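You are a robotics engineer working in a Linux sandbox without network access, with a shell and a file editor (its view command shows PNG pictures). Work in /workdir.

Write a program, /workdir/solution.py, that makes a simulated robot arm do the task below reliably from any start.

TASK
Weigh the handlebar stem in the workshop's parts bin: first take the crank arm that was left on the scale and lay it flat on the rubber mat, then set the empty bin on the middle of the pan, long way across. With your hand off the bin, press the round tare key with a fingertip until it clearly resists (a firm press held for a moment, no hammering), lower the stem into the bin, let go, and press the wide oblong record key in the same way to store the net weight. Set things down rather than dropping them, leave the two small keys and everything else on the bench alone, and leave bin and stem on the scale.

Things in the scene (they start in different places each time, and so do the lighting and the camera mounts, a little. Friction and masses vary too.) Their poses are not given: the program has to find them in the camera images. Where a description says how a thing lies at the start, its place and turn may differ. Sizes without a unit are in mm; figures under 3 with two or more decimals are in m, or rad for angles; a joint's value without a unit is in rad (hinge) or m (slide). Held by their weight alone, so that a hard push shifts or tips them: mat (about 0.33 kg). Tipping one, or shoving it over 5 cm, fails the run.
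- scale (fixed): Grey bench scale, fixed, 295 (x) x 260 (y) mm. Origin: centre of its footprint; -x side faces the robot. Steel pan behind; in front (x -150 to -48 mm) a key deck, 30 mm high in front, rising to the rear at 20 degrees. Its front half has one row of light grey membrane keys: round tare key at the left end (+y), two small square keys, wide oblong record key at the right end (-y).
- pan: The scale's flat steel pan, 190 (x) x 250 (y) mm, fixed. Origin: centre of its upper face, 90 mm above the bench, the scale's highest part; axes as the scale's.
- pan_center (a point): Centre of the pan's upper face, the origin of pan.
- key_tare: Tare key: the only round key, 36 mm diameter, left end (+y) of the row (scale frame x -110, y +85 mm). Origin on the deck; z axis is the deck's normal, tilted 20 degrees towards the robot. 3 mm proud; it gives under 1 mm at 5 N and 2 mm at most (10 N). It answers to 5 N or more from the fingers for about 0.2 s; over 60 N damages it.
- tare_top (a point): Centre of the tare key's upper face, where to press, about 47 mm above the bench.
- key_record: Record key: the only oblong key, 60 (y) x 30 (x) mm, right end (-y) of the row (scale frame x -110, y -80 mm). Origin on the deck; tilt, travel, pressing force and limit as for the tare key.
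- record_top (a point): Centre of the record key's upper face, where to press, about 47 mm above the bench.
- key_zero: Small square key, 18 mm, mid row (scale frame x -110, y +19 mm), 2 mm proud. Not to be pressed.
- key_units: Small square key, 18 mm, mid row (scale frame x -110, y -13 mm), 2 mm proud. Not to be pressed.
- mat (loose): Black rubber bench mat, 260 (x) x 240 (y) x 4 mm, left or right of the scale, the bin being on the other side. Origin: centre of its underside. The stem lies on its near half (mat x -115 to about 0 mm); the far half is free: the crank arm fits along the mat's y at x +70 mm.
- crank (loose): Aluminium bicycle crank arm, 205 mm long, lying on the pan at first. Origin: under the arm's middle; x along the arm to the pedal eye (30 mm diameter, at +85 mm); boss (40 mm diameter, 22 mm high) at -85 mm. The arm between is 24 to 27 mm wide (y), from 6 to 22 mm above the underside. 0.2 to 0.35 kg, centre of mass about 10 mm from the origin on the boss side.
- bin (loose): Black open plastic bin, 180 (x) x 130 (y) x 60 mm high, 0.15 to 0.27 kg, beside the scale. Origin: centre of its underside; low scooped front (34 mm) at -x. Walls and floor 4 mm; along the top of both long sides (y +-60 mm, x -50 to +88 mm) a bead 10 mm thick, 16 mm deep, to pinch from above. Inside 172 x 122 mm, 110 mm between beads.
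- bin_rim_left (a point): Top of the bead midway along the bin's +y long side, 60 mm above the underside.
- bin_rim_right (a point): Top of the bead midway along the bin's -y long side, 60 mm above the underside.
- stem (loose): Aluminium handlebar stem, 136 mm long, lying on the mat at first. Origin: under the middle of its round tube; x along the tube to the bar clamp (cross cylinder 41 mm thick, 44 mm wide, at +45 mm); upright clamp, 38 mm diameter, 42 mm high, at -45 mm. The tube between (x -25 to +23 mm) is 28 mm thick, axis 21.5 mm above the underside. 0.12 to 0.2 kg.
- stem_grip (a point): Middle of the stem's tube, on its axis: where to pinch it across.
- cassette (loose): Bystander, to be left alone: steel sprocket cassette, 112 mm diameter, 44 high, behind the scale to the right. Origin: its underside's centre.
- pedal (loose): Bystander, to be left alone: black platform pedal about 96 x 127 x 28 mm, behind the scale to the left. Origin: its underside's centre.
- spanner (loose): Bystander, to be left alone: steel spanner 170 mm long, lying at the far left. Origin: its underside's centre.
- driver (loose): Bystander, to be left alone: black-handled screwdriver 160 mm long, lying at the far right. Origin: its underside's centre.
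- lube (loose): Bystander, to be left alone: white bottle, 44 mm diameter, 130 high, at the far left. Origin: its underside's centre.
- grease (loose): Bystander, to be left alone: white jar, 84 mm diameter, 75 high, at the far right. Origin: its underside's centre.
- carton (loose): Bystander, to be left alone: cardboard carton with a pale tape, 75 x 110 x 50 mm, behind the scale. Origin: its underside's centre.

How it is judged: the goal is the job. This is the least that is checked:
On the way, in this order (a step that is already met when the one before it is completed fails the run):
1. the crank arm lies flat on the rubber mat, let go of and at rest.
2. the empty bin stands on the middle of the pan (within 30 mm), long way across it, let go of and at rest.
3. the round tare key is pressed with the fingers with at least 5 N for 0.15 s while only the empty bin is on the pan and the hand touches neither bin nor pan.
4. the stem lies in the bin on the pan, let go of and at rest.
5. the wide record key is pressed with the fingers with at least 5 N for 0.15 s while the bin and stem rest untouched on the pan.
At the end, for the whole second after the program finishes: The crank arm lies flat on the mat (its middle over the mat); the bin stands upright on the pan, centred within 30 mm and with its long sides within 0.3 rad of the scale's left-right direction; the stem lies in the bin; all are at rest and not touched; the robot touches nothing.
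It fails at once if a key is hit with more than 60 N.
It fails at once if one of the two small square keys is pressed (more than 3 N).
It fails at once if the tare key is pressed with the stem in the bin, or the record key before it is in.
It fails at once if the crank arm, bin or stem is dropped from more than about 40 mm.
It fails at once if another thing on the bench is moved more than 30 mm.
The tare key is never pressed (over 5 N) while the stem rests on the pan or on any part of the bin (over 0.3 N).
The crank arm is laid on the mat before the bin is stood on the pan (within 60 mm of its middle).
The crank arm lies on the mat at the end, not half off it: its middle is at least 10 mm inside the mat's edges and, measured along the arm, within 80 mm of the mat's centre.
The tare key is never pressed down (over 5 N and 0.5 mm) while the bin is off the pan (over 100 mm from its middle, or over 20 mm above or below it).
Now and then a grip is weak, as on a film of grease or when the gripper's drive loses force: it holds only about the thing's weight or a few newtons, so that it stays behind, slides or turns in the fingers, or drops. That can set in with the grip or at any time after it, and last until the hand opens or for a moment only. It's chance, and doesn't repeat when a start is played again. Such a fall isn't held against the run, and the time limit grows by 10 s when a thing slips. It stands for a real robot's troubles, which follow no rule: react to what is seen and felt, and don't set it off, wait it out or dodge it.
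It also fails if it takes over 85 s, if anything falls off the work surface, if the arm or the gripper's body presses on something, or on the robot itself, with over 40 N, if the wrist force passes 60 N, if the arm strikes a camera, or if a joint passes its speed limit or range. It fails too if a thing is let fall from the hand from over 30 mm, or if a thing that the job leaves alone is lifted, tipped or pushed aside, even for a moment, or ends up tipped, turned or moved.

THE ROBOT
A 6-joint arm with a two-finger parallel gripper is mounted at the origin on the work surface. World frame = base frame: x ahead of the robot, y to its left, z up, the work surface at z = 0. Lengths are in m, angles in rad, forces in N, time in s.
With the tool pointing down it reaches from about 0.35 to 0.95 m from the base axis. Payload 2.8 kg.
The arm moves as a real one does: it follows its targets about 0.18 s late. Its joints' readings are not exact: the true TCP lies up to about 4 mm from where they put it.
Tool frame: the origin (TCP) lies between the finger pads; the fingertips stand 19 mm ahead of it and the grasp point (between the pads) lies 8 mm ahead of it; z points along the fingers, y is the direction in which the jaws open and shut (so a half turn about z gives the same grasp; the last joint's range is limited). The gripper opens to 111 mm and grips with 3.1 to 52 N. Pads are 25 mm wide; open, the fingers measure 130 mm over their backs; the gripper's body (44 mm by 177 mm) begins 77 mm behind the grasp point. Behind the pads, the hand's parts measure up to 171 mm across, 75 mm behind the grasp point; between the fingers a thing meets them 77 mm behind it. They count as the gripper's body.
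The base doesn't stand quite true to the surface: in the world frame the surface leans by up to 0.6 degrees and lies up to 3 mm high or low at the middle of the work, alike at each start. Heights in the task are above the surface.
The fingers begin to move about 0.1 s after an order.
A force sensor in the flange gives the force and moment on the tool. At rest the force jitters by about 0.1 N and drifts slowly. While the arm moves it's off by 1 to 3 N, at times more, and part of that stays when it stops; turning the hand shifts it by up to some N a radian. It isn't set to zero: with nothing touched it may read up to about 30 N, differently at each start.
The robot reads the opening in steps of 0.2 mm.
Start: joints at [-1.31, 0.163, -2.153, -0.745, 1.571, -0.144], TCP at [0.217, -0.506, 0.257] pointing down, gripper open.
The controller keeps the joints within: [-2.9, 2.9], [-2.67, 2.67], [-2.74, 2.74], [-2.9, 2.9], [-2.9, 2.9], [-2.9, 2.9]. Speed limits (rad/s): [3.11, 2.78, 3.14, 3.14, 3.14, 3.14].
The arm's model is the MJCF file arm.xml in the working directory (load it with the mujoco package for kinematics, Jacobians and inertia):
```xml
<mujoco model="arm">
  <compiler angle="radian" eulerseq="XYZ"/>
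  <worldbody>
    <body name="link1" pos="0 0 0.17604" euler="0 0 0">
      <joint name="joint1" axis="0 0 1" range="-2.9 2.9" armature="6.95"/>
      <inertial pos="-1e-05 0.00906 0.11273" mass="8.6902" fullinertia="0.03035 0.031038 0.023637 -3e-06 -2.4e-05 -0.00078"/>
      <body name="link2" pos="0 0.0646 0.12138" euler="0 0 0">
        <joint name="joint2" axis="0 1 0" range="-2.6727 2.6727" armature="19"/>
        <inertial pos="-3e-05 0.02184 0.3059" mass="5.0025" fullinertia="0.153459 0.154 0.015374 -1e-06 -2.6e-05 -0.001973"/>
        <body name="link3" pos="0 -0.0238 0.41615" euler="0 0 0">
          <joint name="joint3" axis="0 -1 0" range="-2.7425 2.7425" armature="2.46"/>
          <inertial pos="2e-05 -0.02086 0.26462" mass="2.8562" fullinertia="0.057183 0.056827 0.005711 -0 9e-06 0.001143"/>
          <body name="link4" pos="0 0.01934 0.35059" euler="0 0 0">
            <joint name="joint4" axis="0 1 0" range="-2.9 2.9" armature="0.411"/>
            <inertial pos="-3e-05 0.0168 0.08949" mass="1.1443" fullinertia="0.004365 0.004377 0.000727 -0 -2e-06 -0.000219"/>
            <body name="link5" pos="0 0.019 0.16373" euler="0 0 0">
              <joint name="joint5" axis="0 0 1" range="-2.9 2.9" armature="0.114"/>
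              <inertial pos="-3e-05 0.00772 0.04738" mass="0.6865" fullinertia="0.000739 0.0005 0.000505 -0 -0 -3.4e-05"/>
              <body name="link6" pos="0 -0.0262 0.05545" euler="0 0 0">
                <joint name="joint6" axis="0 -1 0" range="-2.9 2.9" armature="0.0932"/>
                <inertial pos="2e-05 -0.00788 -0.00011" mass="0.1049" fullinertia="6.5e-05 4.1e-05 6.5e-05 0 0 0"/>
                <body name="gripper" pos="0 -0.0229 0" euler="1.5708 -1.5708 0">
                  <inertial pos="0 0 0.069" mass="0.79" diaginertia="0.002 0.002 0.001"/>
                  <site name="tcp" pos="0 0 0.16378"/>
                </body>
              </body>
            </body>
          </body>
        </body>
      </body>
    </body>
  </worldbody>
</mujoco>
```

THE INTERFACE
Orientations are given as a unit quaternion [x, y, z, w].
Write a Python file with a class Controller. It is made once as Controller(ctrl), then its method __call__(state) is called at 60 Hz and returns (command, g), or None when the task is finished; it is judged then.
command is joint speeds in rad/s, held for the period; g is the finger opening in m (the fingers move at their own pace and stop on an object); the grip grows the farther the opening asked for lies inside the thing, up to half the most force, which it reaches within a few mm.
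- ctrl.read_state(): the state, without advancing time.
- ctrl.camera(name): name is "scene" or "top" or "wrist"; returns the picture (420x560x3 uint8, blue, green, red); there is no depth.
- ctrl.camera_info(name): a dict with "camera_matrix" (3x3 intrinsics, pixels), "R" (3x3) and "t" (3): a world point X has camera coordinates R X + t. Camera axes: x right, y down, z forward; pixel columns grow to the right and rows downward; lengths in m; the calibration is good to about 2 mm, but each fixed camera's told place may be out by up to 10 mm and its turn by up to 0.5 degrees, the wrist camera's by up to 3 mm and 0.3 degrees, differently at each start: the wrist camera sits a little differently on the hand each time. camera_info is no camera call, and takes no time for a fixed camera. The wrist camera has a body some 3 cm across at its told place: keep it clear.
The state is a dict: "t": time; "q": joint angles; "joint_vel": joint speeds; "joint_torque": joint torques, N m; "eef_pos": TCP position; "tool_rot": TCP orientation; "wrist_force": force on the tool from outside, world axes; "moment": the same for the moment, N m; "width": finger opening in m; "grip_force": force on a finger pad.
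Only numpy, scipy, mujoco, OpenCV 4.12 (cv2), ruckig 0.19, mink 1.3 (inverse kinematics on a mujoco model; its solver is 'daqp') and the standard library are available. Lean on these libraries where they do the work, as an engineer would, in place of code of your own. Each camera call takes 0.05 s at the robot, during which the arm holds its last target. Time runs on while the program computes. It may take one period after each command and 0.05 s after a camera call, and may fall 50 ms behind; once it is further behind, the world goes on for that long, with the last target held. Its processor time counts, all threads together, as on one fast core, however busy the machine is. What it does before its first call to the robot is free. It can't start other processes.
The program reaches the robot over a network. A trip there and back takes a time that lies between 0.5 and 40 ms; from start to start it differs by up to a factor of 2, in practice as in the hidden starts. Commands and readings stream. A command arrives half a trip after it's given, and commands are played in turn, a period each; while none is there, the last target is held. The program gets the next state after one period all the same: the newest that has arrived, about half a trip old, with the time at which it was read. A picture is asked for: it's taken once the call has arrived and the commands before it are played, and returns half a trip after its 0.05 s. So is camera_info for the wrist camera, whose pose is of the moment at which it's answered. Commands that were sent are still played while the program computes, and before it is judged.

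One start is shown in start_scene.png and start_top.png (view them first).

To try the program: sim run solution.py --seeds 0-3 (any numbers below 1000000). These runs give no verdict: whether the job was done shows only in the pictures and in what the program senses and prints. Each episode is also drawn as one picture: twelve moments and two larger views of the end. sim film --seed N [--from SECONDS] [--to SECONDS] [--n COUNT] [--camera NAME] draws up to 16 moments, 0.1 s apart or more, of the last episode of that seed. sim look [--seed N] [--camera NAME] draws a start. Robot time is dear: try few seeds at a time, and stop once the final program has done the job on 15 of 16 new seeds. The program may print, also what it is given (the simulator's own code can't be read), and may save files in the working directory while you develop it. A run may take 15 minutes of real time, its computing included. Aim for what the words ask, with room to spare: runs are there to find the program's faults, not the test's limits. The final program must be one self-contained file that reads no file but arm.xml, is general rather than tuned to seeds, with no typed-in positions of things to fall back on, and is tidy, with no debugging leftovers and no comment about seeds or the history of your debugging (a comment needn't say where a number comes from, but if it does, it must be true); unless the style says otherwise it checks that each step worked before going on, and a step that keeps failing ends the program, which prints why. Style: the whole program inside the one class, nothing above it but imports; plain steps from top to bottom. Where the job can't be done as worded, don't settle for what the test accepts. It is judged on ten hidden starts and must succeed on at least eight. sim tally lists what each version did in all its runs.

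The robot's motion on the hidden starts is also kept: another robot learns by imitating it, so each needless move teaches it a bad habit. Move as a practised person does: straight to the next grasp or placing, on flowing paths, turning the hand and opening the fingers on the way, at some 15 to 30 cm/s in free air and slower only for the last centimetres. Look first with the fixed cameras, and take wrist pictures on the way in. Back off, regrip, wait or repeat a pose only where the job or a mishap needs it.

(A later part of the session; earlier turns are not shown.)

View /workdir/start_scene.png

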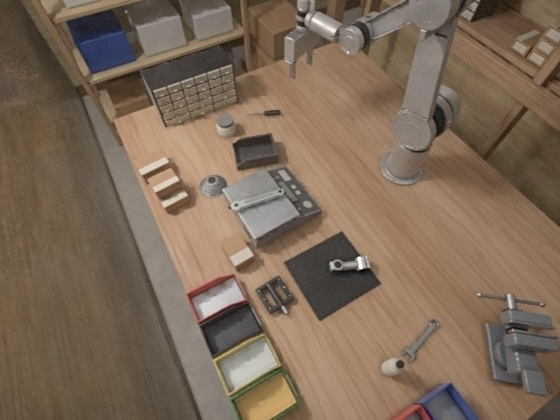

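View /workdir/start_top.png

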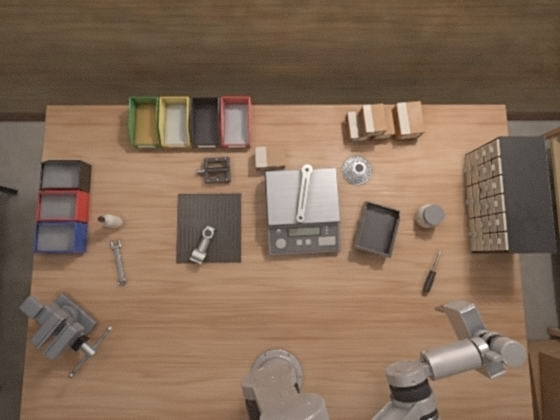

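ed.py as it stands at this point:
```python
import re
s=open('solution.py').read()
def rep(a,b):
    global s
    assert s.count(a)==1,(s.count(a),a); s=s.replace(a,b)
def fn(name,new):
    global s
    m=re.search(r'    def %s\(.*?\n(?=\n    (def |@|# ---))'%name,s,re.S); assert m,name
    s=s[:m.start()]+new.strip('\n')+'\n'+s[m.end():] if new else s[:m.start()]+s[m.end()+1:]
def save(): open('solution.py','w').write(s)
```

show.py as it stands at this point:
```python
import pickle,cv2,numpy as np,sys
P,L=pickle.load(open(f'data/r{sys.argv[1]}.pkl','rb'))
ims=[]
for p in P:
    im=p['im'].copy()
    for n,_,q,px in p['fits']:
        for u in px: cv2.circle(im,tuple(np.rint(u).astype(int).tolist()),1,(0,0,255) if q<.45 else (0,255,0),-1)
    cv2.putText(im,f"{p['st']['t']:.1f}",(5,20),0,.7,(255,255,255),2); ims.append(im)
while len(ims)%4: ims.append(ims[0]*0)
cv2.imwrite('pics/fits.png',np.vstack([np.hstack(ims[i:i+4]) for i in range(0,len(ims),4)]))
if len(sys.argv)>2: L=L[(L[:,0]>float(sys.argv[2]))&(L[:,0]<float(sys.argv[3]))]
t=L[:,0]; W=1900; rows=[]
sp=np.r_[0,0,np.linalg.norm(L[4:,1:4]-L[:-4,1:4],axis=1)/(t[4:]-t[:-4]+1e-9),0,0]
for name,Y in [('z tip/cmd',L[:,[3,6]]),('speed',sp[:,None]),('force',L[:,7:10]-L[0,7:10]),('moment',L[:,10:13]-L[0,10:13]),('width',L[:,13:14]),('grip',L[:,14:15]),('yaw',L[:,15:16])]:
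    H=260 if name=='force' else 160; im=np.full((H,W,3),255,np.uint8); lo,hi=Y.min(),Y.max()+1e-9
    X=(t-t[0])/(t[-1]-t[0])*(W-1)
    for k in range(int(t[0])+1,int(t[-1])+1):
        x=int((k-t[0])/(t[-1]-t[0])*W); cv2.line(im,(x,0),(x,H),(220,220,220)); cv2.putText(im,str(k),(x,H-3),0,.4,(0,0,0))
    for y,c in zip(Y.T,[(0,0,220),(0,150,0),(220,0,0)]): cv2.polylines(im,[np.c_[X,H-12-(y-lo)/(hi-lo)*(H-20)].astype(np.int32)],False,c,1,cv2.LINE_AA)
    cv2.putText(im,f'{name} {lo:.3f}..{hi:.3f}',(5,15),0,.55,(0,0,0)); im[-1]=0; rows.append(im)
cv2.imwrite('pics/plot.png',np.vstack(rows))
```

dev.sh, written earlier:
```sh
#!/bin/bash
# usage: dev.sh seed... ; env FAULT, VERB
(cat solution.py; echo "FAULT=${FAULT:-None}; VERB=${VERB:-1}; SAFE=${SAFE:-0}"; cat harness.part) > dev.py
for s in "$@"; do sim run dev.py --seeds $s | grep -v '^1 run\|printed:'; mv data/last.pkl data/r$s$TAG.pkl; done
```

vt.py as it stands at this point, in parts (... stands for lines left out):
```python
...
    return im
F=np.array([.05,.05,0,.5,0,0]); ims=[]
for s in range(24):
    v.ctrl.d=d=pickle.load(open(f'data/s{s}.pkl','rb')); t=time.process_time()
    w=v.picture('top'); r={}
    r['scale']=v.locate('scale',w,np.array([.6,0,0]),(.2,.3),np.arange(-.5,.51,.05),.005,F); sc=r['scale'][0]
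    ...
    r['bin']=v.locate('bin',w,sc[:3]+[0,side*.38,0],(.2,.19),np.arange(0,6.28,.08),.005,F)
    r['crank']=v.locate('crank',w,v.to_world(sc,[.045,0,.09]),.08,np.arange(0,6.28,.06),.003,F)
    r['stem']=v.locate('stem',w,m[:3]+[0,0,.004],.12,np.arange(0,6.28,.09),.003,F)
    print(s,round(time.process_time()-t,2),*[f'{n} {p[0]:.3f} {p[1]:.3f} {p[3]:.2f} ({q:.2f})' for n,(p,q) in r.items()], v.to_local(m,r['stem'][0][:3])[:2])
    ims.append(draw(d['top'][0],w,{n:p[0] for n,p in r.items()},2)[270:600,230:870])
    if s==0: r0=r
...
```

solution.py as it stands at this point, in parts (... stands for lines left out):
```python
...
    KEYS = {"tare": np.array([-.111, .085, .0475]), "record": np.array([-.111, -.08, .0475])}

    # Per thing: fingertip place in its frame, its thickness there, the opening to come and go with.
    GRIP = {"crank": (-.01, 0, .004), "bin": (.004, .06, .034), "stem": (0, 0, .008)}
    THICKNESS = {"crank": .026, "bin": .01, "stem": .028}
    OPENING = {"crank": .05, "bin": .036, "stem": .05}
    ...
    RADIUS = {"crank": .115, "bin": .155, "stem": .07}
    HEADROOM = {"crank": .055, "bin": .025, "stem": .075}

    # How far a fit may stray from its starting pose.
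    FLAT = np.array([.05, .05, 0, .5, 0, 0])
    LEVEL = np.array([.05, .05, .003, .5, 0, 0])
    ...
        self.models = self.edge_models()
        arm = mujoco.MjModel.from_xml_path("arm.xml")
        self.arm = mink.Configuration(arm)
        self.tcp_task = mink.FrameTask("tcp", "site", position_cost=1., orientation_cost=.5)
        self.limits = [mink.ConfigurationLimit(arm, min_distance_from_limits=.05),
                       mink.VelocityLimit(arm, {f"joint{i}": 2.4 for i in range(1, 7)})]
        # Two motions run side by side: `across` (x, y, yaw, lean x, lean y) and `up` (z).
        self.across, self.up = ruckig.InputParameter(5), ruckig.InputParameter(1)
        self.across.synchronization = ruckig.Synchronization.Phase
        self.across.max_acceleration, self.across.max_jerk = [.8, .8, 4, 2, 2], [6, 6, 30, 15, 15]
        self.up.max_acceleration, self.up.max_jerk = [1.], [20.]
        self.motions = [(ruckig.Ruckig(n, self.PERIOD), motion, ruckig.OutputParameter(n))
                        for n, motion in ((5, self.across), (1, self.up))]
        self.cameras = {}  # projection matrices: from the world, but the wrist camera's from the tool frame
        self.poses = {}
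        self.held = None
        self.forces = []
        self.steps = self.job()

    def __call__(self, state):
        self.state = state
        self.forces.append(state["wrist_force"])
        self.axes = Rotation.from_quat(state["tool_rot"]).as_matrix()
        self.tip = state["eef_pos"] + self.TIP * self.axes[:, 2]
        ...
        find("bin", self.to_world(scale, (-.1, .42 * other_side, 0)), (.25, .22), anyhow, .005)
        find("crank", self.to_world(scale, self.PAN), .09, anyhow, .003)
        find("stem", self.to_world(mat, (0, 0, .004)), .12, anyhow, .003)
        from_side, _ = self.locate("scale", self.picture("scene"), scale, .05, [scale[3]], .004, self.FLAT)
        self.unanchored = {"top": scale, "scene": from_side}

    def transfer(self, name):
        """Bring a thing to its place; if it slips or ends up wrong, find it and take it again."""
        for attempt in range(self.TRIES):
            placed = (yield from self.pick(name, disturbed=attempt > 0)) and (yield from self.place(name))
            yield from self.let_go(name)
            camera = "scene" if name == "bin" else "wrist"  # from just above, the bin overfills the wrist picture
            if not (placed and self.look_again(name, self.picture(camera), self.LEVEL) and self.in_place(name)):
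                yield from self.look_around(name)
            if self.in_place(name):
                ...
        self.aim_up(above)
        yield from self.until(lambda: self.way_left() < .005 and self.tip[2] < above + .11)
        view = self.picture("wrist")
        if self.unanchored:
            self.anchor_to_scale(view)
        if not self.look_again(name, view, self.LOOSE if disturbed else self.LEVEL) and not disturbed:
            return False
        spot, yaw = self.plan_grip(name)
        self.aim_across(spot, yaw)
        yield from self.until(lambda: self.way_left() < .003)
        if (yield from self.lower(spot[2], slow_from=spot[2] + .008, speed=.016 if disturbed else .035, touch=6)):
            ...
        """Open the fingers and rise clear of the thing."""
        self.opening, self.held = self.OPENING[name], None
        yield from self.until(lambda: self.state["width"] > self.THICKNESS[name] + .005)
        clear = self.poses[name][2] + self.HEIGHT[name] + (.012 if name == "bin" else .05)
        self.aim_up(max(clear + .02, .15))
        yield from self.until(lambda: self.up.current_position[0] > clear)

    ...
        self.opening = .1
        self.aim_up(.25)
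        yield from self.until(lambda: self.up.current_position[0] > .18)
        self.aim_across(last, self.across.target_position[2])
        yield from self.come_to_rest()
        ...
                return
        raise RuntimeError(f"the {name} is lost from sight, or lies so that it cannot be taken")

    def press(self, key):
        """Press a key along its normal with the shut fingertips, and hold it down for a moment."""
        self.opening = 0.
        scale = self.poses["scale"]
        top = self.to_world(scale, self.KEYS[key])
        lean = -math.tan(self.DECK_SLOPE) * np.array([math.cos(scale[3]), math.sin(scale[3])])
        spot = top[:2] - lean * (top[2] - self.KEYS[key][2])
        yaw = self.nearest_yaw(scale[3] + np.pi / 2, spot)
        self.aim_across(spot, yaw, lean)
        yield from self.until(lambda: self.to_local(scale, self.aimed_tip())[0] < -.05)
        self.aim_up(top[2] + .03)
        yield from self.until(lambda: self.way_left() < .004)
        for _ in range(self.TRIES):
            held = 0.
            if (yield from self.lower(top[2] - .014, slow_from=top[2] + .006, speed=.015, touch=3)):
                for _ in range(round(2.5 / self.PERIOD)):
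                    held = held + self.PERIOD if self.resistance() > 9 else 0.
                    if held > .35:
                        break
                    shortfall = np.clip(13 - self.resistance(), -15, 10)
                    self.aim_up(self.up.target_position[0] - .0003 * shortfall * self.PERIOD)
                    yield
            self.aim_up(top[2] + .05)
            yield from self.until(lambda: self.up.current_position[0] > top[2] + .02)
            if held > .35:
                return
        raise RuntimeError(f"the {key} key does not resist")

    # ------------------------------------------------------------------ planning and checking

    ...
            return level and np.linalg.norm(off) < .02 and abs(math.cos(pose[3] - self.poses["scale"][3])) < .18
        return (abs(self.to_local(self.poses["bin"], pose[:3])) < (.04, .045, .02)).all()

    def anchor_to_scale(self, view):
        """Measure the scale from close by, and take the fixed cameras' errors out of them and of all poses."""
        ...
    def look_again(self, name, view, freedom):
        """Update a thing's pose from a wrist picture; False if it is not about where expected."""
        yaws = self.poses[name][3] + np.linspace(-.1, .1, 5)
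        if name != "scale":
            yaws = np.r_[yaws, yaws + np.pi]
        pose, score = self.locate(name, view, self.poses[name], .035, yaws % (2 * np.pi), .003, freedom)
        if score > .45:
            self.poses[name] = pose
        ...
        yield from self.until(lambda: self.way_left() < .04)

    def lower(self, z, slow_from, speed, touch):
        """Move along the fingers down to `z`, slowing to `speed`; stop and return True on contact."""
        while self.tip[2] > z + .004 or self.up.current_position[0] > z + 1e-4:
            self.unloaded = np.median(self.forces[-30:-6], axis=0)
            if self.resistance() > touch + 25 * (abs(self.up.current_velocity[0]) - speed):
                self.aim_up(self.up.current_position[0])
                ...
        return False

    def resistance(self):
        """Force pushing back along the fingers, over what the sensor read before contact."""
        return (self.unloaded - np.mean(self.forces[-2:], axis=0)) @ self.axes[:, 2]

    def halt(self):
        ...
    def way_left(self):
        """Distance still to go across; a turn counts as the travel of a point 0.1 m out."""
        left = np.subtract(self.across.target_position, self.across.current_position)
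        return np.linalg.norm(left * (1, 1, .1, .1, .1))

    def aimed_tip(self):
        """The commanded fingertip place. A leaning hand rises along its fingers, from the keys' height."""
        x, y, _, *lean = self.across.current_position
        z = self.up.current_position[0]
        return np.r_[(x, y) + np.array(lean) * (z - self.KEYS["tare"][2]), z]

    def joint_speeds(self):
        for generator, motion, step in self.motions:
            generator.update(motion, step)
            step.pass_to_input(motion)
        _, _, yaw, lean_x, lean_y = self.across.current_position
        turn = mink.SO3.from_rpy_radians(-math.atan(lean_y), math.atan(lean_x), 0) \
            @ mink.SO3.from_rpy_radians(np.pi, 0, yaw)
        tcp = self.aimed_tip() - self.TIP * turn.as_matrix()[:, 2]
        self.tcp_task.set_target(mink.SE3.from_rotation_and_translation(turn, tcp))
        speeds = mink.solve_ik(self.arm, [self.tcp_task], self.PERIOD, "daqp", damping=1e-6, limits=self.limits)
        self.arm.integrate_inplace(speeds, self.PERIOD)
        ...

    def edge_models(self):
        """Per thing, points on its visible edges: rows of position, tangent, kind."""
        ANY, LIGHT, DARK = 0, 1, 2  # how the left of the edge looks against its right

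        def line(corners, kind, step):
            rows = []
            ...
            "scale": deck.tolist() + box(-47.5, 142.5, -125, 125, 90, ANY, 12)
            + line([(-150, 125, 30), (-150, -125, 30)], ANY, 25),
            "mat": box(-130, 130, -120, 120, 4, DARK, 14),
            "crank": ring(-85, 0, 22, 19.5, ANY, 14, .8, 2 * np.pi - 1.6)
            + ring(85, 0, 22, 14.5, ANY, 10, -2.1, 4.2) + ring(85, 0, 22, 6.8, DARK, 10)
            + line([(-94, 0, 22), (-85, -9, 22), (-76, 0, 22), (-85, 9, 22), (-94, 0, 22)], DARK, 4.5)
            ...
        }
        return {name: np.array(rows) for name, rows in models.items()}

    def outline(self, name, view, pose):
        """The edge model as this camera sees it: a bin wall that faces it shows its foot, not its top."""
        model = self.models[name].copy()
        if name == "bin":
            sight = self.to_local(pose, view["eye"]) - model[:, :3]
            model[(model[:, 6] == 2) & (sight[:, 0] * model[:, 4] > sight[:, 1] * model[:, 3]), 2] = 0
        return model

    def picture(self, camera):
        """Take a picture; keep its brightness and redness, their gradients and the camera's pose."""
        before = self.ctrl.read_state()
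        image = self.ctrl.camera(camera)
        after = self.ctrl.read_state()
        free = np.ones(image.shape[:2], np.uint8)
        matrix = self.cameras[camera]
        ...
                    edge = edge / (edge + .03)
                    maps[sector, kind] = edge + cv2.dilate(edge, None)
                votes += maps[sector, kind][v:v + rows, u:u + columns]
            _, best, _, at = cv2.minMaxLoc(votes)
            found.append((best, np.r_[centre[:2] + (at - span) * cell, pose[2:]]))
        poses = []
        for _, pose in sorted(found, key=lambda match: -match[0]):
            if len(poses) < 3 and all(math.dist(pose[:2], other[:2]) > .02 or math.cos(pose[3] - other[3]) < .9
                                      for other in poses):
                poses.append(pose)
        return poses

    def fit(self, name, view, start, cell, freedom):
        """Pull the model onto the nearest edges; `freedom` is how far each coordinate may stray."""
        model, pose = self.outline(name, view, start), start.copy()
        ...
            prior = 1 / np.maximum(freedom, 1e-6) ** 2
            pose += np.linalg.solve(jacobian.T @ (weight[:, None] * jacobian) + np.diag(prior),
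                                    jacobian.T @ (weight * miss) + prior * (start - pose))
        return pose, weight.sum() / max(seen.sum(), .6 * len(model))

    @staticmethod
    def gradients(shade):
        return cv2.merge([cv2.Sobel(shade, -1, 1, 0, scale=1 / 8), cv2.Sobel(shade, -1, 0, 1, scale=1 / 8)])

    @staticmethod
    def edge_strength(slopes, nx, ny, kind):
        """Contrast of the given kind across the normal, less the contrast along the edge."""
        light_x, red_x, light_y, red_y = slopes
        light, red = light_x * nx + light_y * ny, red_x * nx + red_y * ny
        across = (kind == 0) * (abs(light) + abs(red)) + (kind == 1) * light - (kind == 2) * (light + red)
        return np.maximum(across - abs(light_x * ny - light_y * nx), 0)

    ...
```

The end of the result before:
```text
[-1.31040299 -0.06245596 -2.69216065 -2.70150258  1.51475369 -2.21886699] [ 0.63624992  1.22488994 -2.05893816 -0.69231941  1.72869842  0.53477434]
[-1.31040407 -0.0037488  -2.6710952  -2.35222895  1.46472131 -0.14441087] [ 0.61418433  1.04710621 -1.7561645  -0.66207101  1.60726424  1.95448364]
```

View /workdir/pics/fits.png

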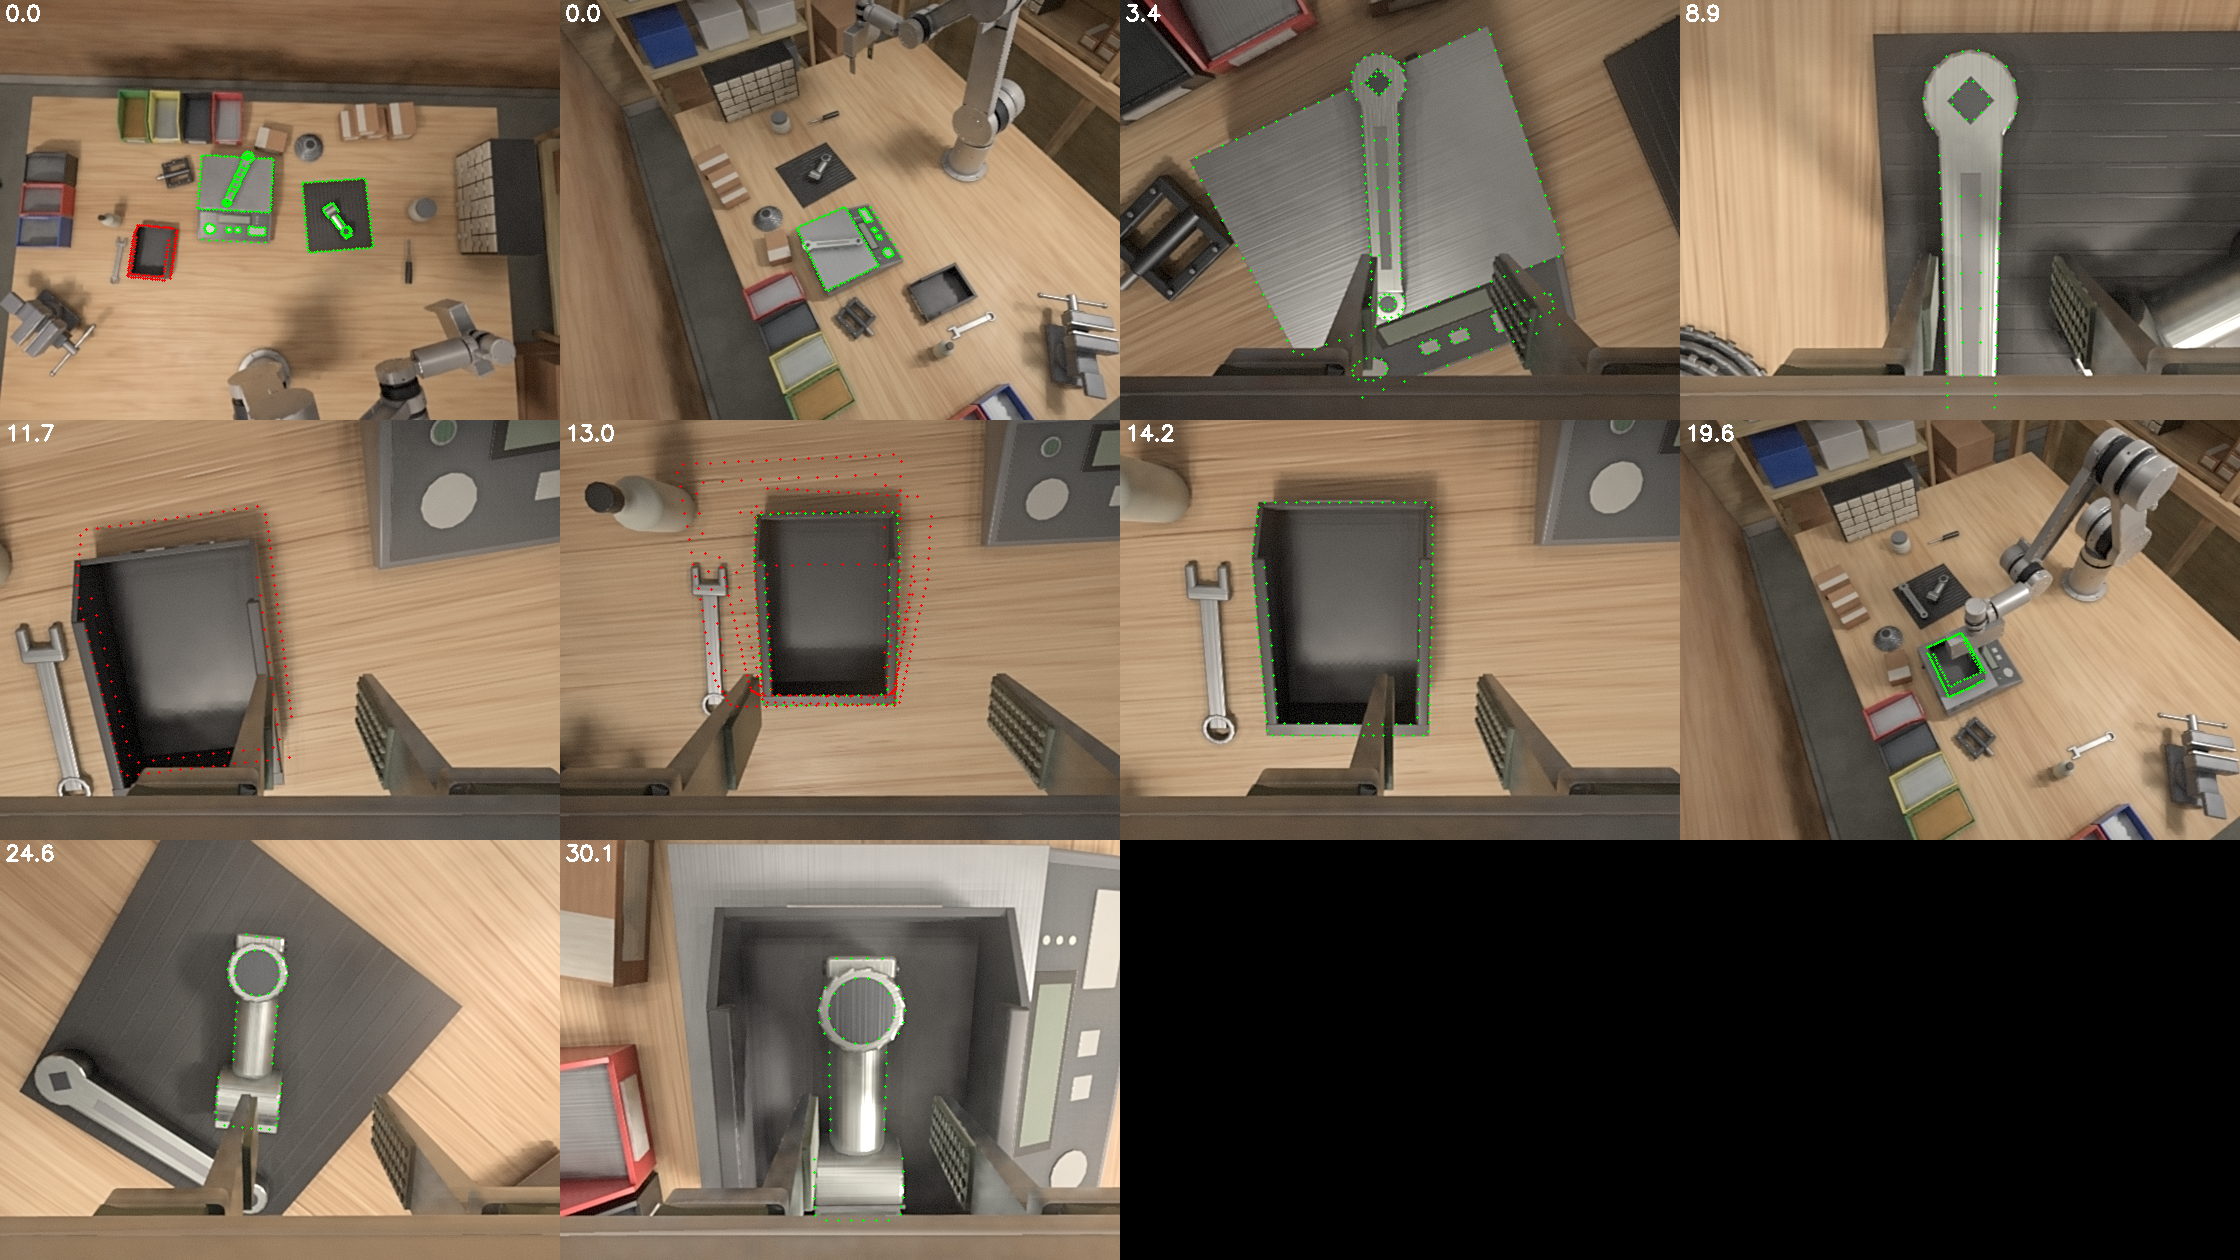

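```bash
cd /workdir; python - <<'E'
from ed import *
# vertical presses
rep("# Two motions run side by side: `across` (x, y, yaw, lean x, lean y) and `up` (z).","# Two motions run side by side, the fingers pointing down: `across` (x, y, yaw) and `up` (z).")
rep("InputParameter(5)","InputParameter(3)"); rep("((5, self.across)","((3, self.across)")
rep("[.8, .8, 4, 2, 2], [6, 6, 30, 15, 15]","[.8, .8, 4.5], [6, 6, 35]")
rep("min_distance_from_limits=.05","min_distance_from_limits=.025"); rep("orientation_cost=.5","orientation_cost=.05")
fn('aim_across','''
    def aim_across(self, spot, yaw):
        way = np.abs(np.subtract(spot[:2], self.across.current_position[:2])) + .01
        self.across.max_velocity = [*(self.SPEED * way / np.linalg.norm(way)), self.TURN]
        self.across.target_position = [*spot[:2], yaw]
''')
rep("(1, 1, .1, .1, .1)","(1, 1, .1)")
fn('aimed_tip','''
    def aimed_tip(self):
        """The commanded fingertip place, which the arm follows a little later."""
        return np.r_[self.across.current_position[:2], self.up.current_position]
''')
rep('''        _, _, yaw, lean_x, lean_y = self.across.current_position
        turn = mink.SO3.from_rpy_radians(-math.atan(lean_y), math.atan(lean_x), 0) \\
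            @ mink.SO3.from_rpy_radians(np.pi, 0, yaw)
        tcp = self.aimed_tip() - self.TIP * turn.as_matrix()[:, 2]
''','''        turn = mink.SO3.from_rpy_radians(np.pi, 0, self.across.current_position[2])
        tcp = self.aimed_tip() + (0, 0, self.TIP)
''')
fn('press','''
    def press(self, key):
        """Press a key with the shut fingertips until it resists firmly, and hold it down for a moment."""
        self.opening = 0.
        scale = self.poses["scale"]
        # On the sloping key the fingertips land with their far edge; the hand's long body stays clear of the bin.
        spot = self.to_world(scale, self.KEYS[key] - (.011, 0, 0))
        self.aim_across(spot, self.nearest_yaw(scale[3], spot))
        yield from self.until(lambda: self.way_left() < .09)
        self.aim_up(spot[2] + .04)
        yield from self.until(lambda: self.way_left() < .01)
        for _ in range(self.TRIES):
            held = 0.
            if (yield from self.lower(spot[2] - .014, slow_from=spot[2] + .006, speed=.016, touch=3)):
                for _ in self.wait(2.5):
                    held = held + self.PERIOD if self.resistance() > 9.5 else 0.
                    if held > .3:
                        break
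                    shortfall = np.clip(13 - self.resistance(), -15, 10)
                    self.aim_up(self.up.target_position[0] - .0003 * shortfall * self.PERIOD)
                    yield
            self.aim_up(spot[2] + .05)
            yield from self.until(lambda: self.up.current_position[0] > spot[2] + .02)
            if held > .3:
                return
            yield from self.wait(.6)
        raise RuntimeError(f"the {key} key does not resist")
''')
rep('"""Move along the fingers down to `z`','"""Go down to `z`')
rep('"""Force pushing back along the fingers, over','"""Upward force on the hand, over')
rep("return (self.unloaded - np.mean(self.forces[-2:], axis=0)) @ self.axes[:, 2]","return np.mean(self.forces[-2:]) - self.unloaded")
rep('append(state["wrist_force"])','append(state["wrist_force"][2])'); rep("self.forces[-30:-6], axis=0","self.forces[-30:-6]")
# anchoring
rep('''        from_side, _ = self.locate("scale", self.picture("scene"), scale, .05, [scale[3]], .004, self.FLAT)
        self.unanchored = {"top": scale, "scene": from_side}
''','')
rep("        self.held = None\n        self.forces","        self.held = None\n        self.forces")
fn('anchor_to_scale','''
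    def look_closely(self, name, view):
        """First close look at a thing. Heights come from what it lies on, which is larger and so better measured."""
        if name == "crank":
            rough = self.poses["scale"]
            if not self.look_again("scale", view, self.LEVEL):
                raise RuntimeError("the wrist camera does not find the scale")
            exact = self.poses["scale"]
            for other in ("mat", "crank", "bin", "stem"):  # they share the top camera's error
                pose = self.poses[other]
                pose[:3] = self.to_world(exact, self.to_local(rough, pose[:3]))
                pose[3] += exact[3] - rough[3]
        if name == "stem" and self.look_again("mat", view, self.LEVEL):
            self.poses["stem"][2] = self.poses["mat"][2] + .004
        return self.look_again(name, view, self.LEVEL if name == "bin" else self.FLAT)
''')
rep('''        if self.unanchored:
            self.anchor_to_scale(view)
        if not self.look_again(name, view, self.LOOSE if disturbed else self.LEVEL) and not disturbed:
''','''        if disturbed:
            self.look_again(name, view, self.LOOSE)
        elif not self.look_closely(name, view):
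''')
rep('''            camera = "scene" if name == "bin" else "wrist"  # from just above, the bin overfills the wrist picture
''','')
rep("self.look_again(name, self.picture(camera), self.LEVEL)",'self.look_again(name, self.picture("wrist"), self.LEVEL)')
rep('''(.012 if name == "bin" else .05)
        self.aim_up(max(clear + .02, .15))''','''.045
        self.aim_up(max(clear + .01, .165))''')
rep('GRIP = {"crank": (-.01, 0, .004), "bin": (.004, .06, .034), "stem": (0, 0, .008)}','GRIP = {"crank": (-.01, 0, .006), "bin": (.004, .06, .034), "stem": (0, 0, .009)}')
rep("ring(-85, 0, 22, 19.5","ring(-85, 0, 22, 19.8")
fn('outline','''
    def outline(self, name, view, pose):
        """The edge model as this camera sees it: a bin wall that faces it shows its foot as well."""
        model = self.models[name].copy()
        if name == "bin":
            sight = self.to_local(pose, view["eye"]) - model[:, :3]
            outward = sight[:, 0] * model[:, 4] - sight[:, 1] * model[:, 3]
            facing = (model[:, 6] == self.DARK) & (outward > .05 * sight[:, 2])
            foot = model[facing][::2] * (1, 1, 0, 1, 1, 0, 1)
            model[facing, 6] = self.ANY
            model = np.vstack([model[~facing], model[facing][1::2], foot])
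        return model
''')
rep("        ANY, LIGHT, DARK = 0, 1, 2  # how the left of the edge looks against its right\n","        ANY, LIGHT, DARK = self.ANY, self.LIGHT, self.DARK\n")
rep("    # How far a fit","    # Kinds of edge: how its left side looks against its right.\n    ANY, LIGHT, DARK = 0, 1, 2\n    # How far a fit")
rep('''    @staticmethod
    def edge_strength(slopes''','''    def edge_strength(self, slopes''')
rep("(kind == 0) * (abs(light) + abs(red)) + (kind == 1) * light - (kind == 2) * (light + red)","((kind == self.ANY) * (abs(light) + abs(red)) + (kind == self.LIGHT) * light\n                  - (kind == self.DARK) * (light + red))")
rep('''            _, best, _, at = cv2.minMaxLoc(votes)
            found.append((best, np.r_[centre[:2] + (at - span) * cell, pose[2:]]))
''','''            for _ in range(3):
                _, best, _, at = cv2.minMaxLoc(votes)
                found.append((best, np.r_[centre[:2] + (at - span) * cell, pose[2:]]))
                cv2.circle(votes, at, 2, 0, -1)
''')
rep("len(poses) < 3 and all(math.dist(pose[:2], other[:2]) > .02 or","len(poses) < 6 and all(math.dist(pose[:2], other[:2]) > 2 * cell or")
fn('locate','''
    def locate(self, name, view, centre, reach, yaws, cell, freedom, in_view=.6):
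        """Pose and score (0 to 1) of the best match within `reach` (x, y) of `centre`.

        The score falls if less than the share `in_view` of the thing's edges is in the picture.
        """
        starts = [centre, *self.search(name, view, centre, reach, yaws, cell)]
        return max((self.fit(name, view, start, cell, freedom, in_view) for start in starts), key=lambda fit: fit[1])
''')
rep("start, cell, freedom):","start, cell, freedom, in_view):"); rep(".6 * len(model)","in_view * len(model)")
rep('''        if name != "scale":
''','''        if name in self.GRIP:
''')
rep("yaws % (2 * np.pi), .003, freedom)","yaws % (2 * np.pi), .003, freedom, in_view=.35)")
save()
E
sed -i 's/s.outline(name,view,p)\[:,:3\]))))/s.outline(name,view,p)[:,:3])),[np.array(x).copy() for x in a],k))/' harness.part; sed -i 's/n,_,q,px in/n,_,q,px,*_ in/' show.py
cat > vt.py <<'E'
import pickle,numpy as np,time,sys
from solution import Controller
class Fake:
    def camera(s,n): return s.d[n][0]
    def camera_info(s,n): return s.d[n][1]
    def read_state(s): return s.d['st']
class C(Controller):
    def locate(s,n,*a,**k):
        p,q=super().locate(n,*a,**k); print(f'{n} {p[0]:.3f} {p[1]:.3f} {p[3]:.2f} ({q:.2f})',end=' '); return p,q
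for s in range(24):
    f=Fake(); f.d=pickle.load(open(f'data/s{s}.pkl','rb')); c=C(f); print(s,end=' '); c(f.d['st']); print()
E
python vt.py; ./dev.sh 1 17; python show.py 17
```

View /workdir/pics/plot.png

View /workdir/pics/fits.png

```text
0 scale 0.535 0.041 0.08 (0.82) mat 0.469 0.356 -0.10 (0.89) bin 0.489 -0.370 3.31 (0.60) crank 0.568 0.052 3.58 (0.82) stem 0.432 0.417 2.83 (0.67) seed 1: stopped at 0.07 s: the program stopped with an error, or used up its computing time (0.07 s)
  peaks (forces smoothed over 0.04 s; joint_speed as a share of its limit): {'wrist_N': 0.01, 'joint_speed': 0.0}
    Traceback (most recent call last):
      File "/workdir/dev.py", line 629, in __call__
        r=super().__call__(st)
      File "/workdir/dev.py", line 73, in __call__
        next(self.steps)
        ~~~~^^^^^^^^^^^^
      File "/workdir/dev.py", line 86, in job
        yield from self.transfer("crank")
      File "/workdir/dev.py", line 115, in transfer
        placed = (yield from self.pick(name, disturbed=attempt > 0)) and (yield from self.place(name))
                  ^^^^^^^^^^^^^^^^^^^^^^^^^^^^^^^^^^^^^^^^^^^^^^^^^
      File "/workdir/dev.py", line 129, in pick
        yield from self.travel(spot, yaw, max(above + .07, self.up.target_position[0]), radius=.04)
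      File "/workdir/dev.py", line 356, in travel
        yield from self.until(lambda: self.way_left() < .04)
      File "/workdir/dev.py", line 384, in until
        while not done() and self.state["t"] < deadline:
                  ~~~~^^
      File "/workdir/dev.py", line 356, in <lambda>
        yield from self.until(lambda: self.way_left() < .04)
                                      ~~~~~~~~~~~~~^^
      File "/workdir/dev.py", line 400, in way_left
        left = np.subtract(self.across.target_position, self.across.current_position)
    ValueError: operands could not be broadcast together with shapes (3,) (5,) 
      0.00 top scale [ 0.6113  0.1223 -0.     -0.0358 -0.     -0.    ] 0.81 d=[-38.7 122.3  -0. ]
      0.00 top mat [ 0.5661 -0.2492 -0.      0.0907  0.      0.    ] 0.76 d=[ -45.1 -371.5   -0. ]
      0.00 top bin [ 0.4189  0.4099 -0.      3.0602 -0.      0.    ] 0.42 d=[-107.4 -135.8   -0. ]
      0.00 top crank [ 0.6684  0.1136  0.09    2.7389 -0.      0.    ] 0.68 d=[ 9.7 -7.  -0. ]
      0.00 top stem [ 0.5389 -0.2459  0.004   0.6152  0.     -0.    ] 0.70 d=[-27.2   3.3   0. ]
seed 17: stopped at 0.07 s: the program stopped with an error, or used up its computing time (0.07 s)
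  peaks (forces smoothed over 0.04 s; joint_speed as a share of its limit): {'wrist_N': 0.01, 'joint_speed': 0.0}
    Traceback (most recent call last):
      File "/workdir/dev.py", line 629, in __call__
        r=super().__call__(st)
      File "/workdir/dev.py", line 73, in __call__
        next(self.steps)
        ~~~~^^^^^^^^^^^^
      File "/workdir/dev.py", line 86, in job
        yield from self.transfer("crank")
      File "/workdir/dev.py", line 115, in transfer
        placed = (yield from self.pick(name, disturbed=attempt > 0)) and (yield from self.place(name))
                  ^^^^^^^^^^^^^^^^^^^^^^^^^^^^^^^^^^^^^^^^^^^^^^^^^
      File "/workdir/dev.py", line 129, in pick
        yield from self.travel(spot, yaw, max(above + .07, self.up.target_position[0]), radius=.04)
      File "/workdir/dev.py", line 356, in travel
        yield from self.until(lambda: self.way_left() < .04)
      File "/workdir/dev.py", line 384, in until
        while not done() and self.state["t"] < deadline:
                  ~~~~^^
      File "/workdir/dev.py", line 356, in <lambda>
        yield from self.until(lambda: self.way_left() < .04)
                                      ~~~~~~~~~~~~~^^
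      File "/workdir/dev.py", line 400, in way_left
        left = np.subtract(self.across.target_position, self.across.current_position)
    ValueError: operands could not be broadcast together with shapes (3,) (5,) 
      0.00 top scale [ 0.532  -0.0137  0.     -0.0943  0.     -0.    ] 0.73 d=[-118.   -13.7    0. ]
      0.00 top mat [ 0.5118  0.3398 -0.     -0.0278  0.     -0.    ] 0.86 d=[-20.2 353.4  -0. ]
      0.00 top bin [ 0.4748 -0.3321 -0.      3.2251 -0.      0.    ] 0.61 d=[81.9 90.2 -0. ]
      0.00 top crank [ 0.5951 -0.0109  0.09    3.105  -0.      0.    ] 0.77 d=[15.9  7.3  0. ]
      0.00 top stem [0.5096 0.3631 0.004  3.0668 0.     0.    ] 0.68 d=[-2.2 23.4  0. ]
Traceback (most recent call last):
  File "/workdir/vt.py", line 11, in <module>
    f=Fake(); f.d=pickle.load(open(f'data/s{s}.pkl','rb')); c=C(f); print(s,end=' '); c(f.d['st']); print()
                                                                                      ~^^^^^^^^^^^
  File "/workdir/solution.py", line 73, in __call__
    next(self.steps)
    ~~~~^^^^^^^^^^^^
  File "/workdir/solution.py", line 86, in job
    yield from self.transfer("crank")
  File "/workdir/solution.py", line 115, in transfer
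    placed = (yield from self.pick(name, disturbed=attempt > 0)) and (yield from self.place(name))
              ^^^^^^^^^^^^^^^^^^^^^^^^^^^^^^^^^^^^^^^^^^^^^^^^^
  File "/workdir/solution.py", line 129, in pick
    yield from self.travel(spot, yaw, max(above + .07, self.up.target_position[0]), radius=.04)
  File "/workdir/solution.py", line 356, in travel
    yield from self.until(lambda: self.way_left() < .04)
  File "/workdir/solution.py", line 384, in until
    while not done() and self.state["t"] < deadline:
              ~~~~^^
  File "/workdir/solution.py", line 356, in <lambda>
    yield from self.until(lambda: self.way_left() < .04)
                                  ~~~~~~~~~~~~~^^
  File "/workdir/solution.py", line 400, in way_left
    left = np.subtract(self.across.target_position, self.across.current_position)
ValueError: operands could not be broadcast together with shapes (3,) (5,) 
mv: cannot stat 'data/last.pkl': No such file or directory
mv: cannot stat 'data/last.pkl': No such file or directory
Traceback (most recent call last):
  File "/workdir/show.py", line 2, in <module>
    P,L=pickle.load(open(f'data/r{sys.argv[1]}.pkl','rb'))
                    ~~~~^^^^^^^^^^^^^^^^^^^^^^^^^^^^^^^^^
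FileNotFoundError: [Errno 2] No such file or directory: 'data/r17.pkl'
```

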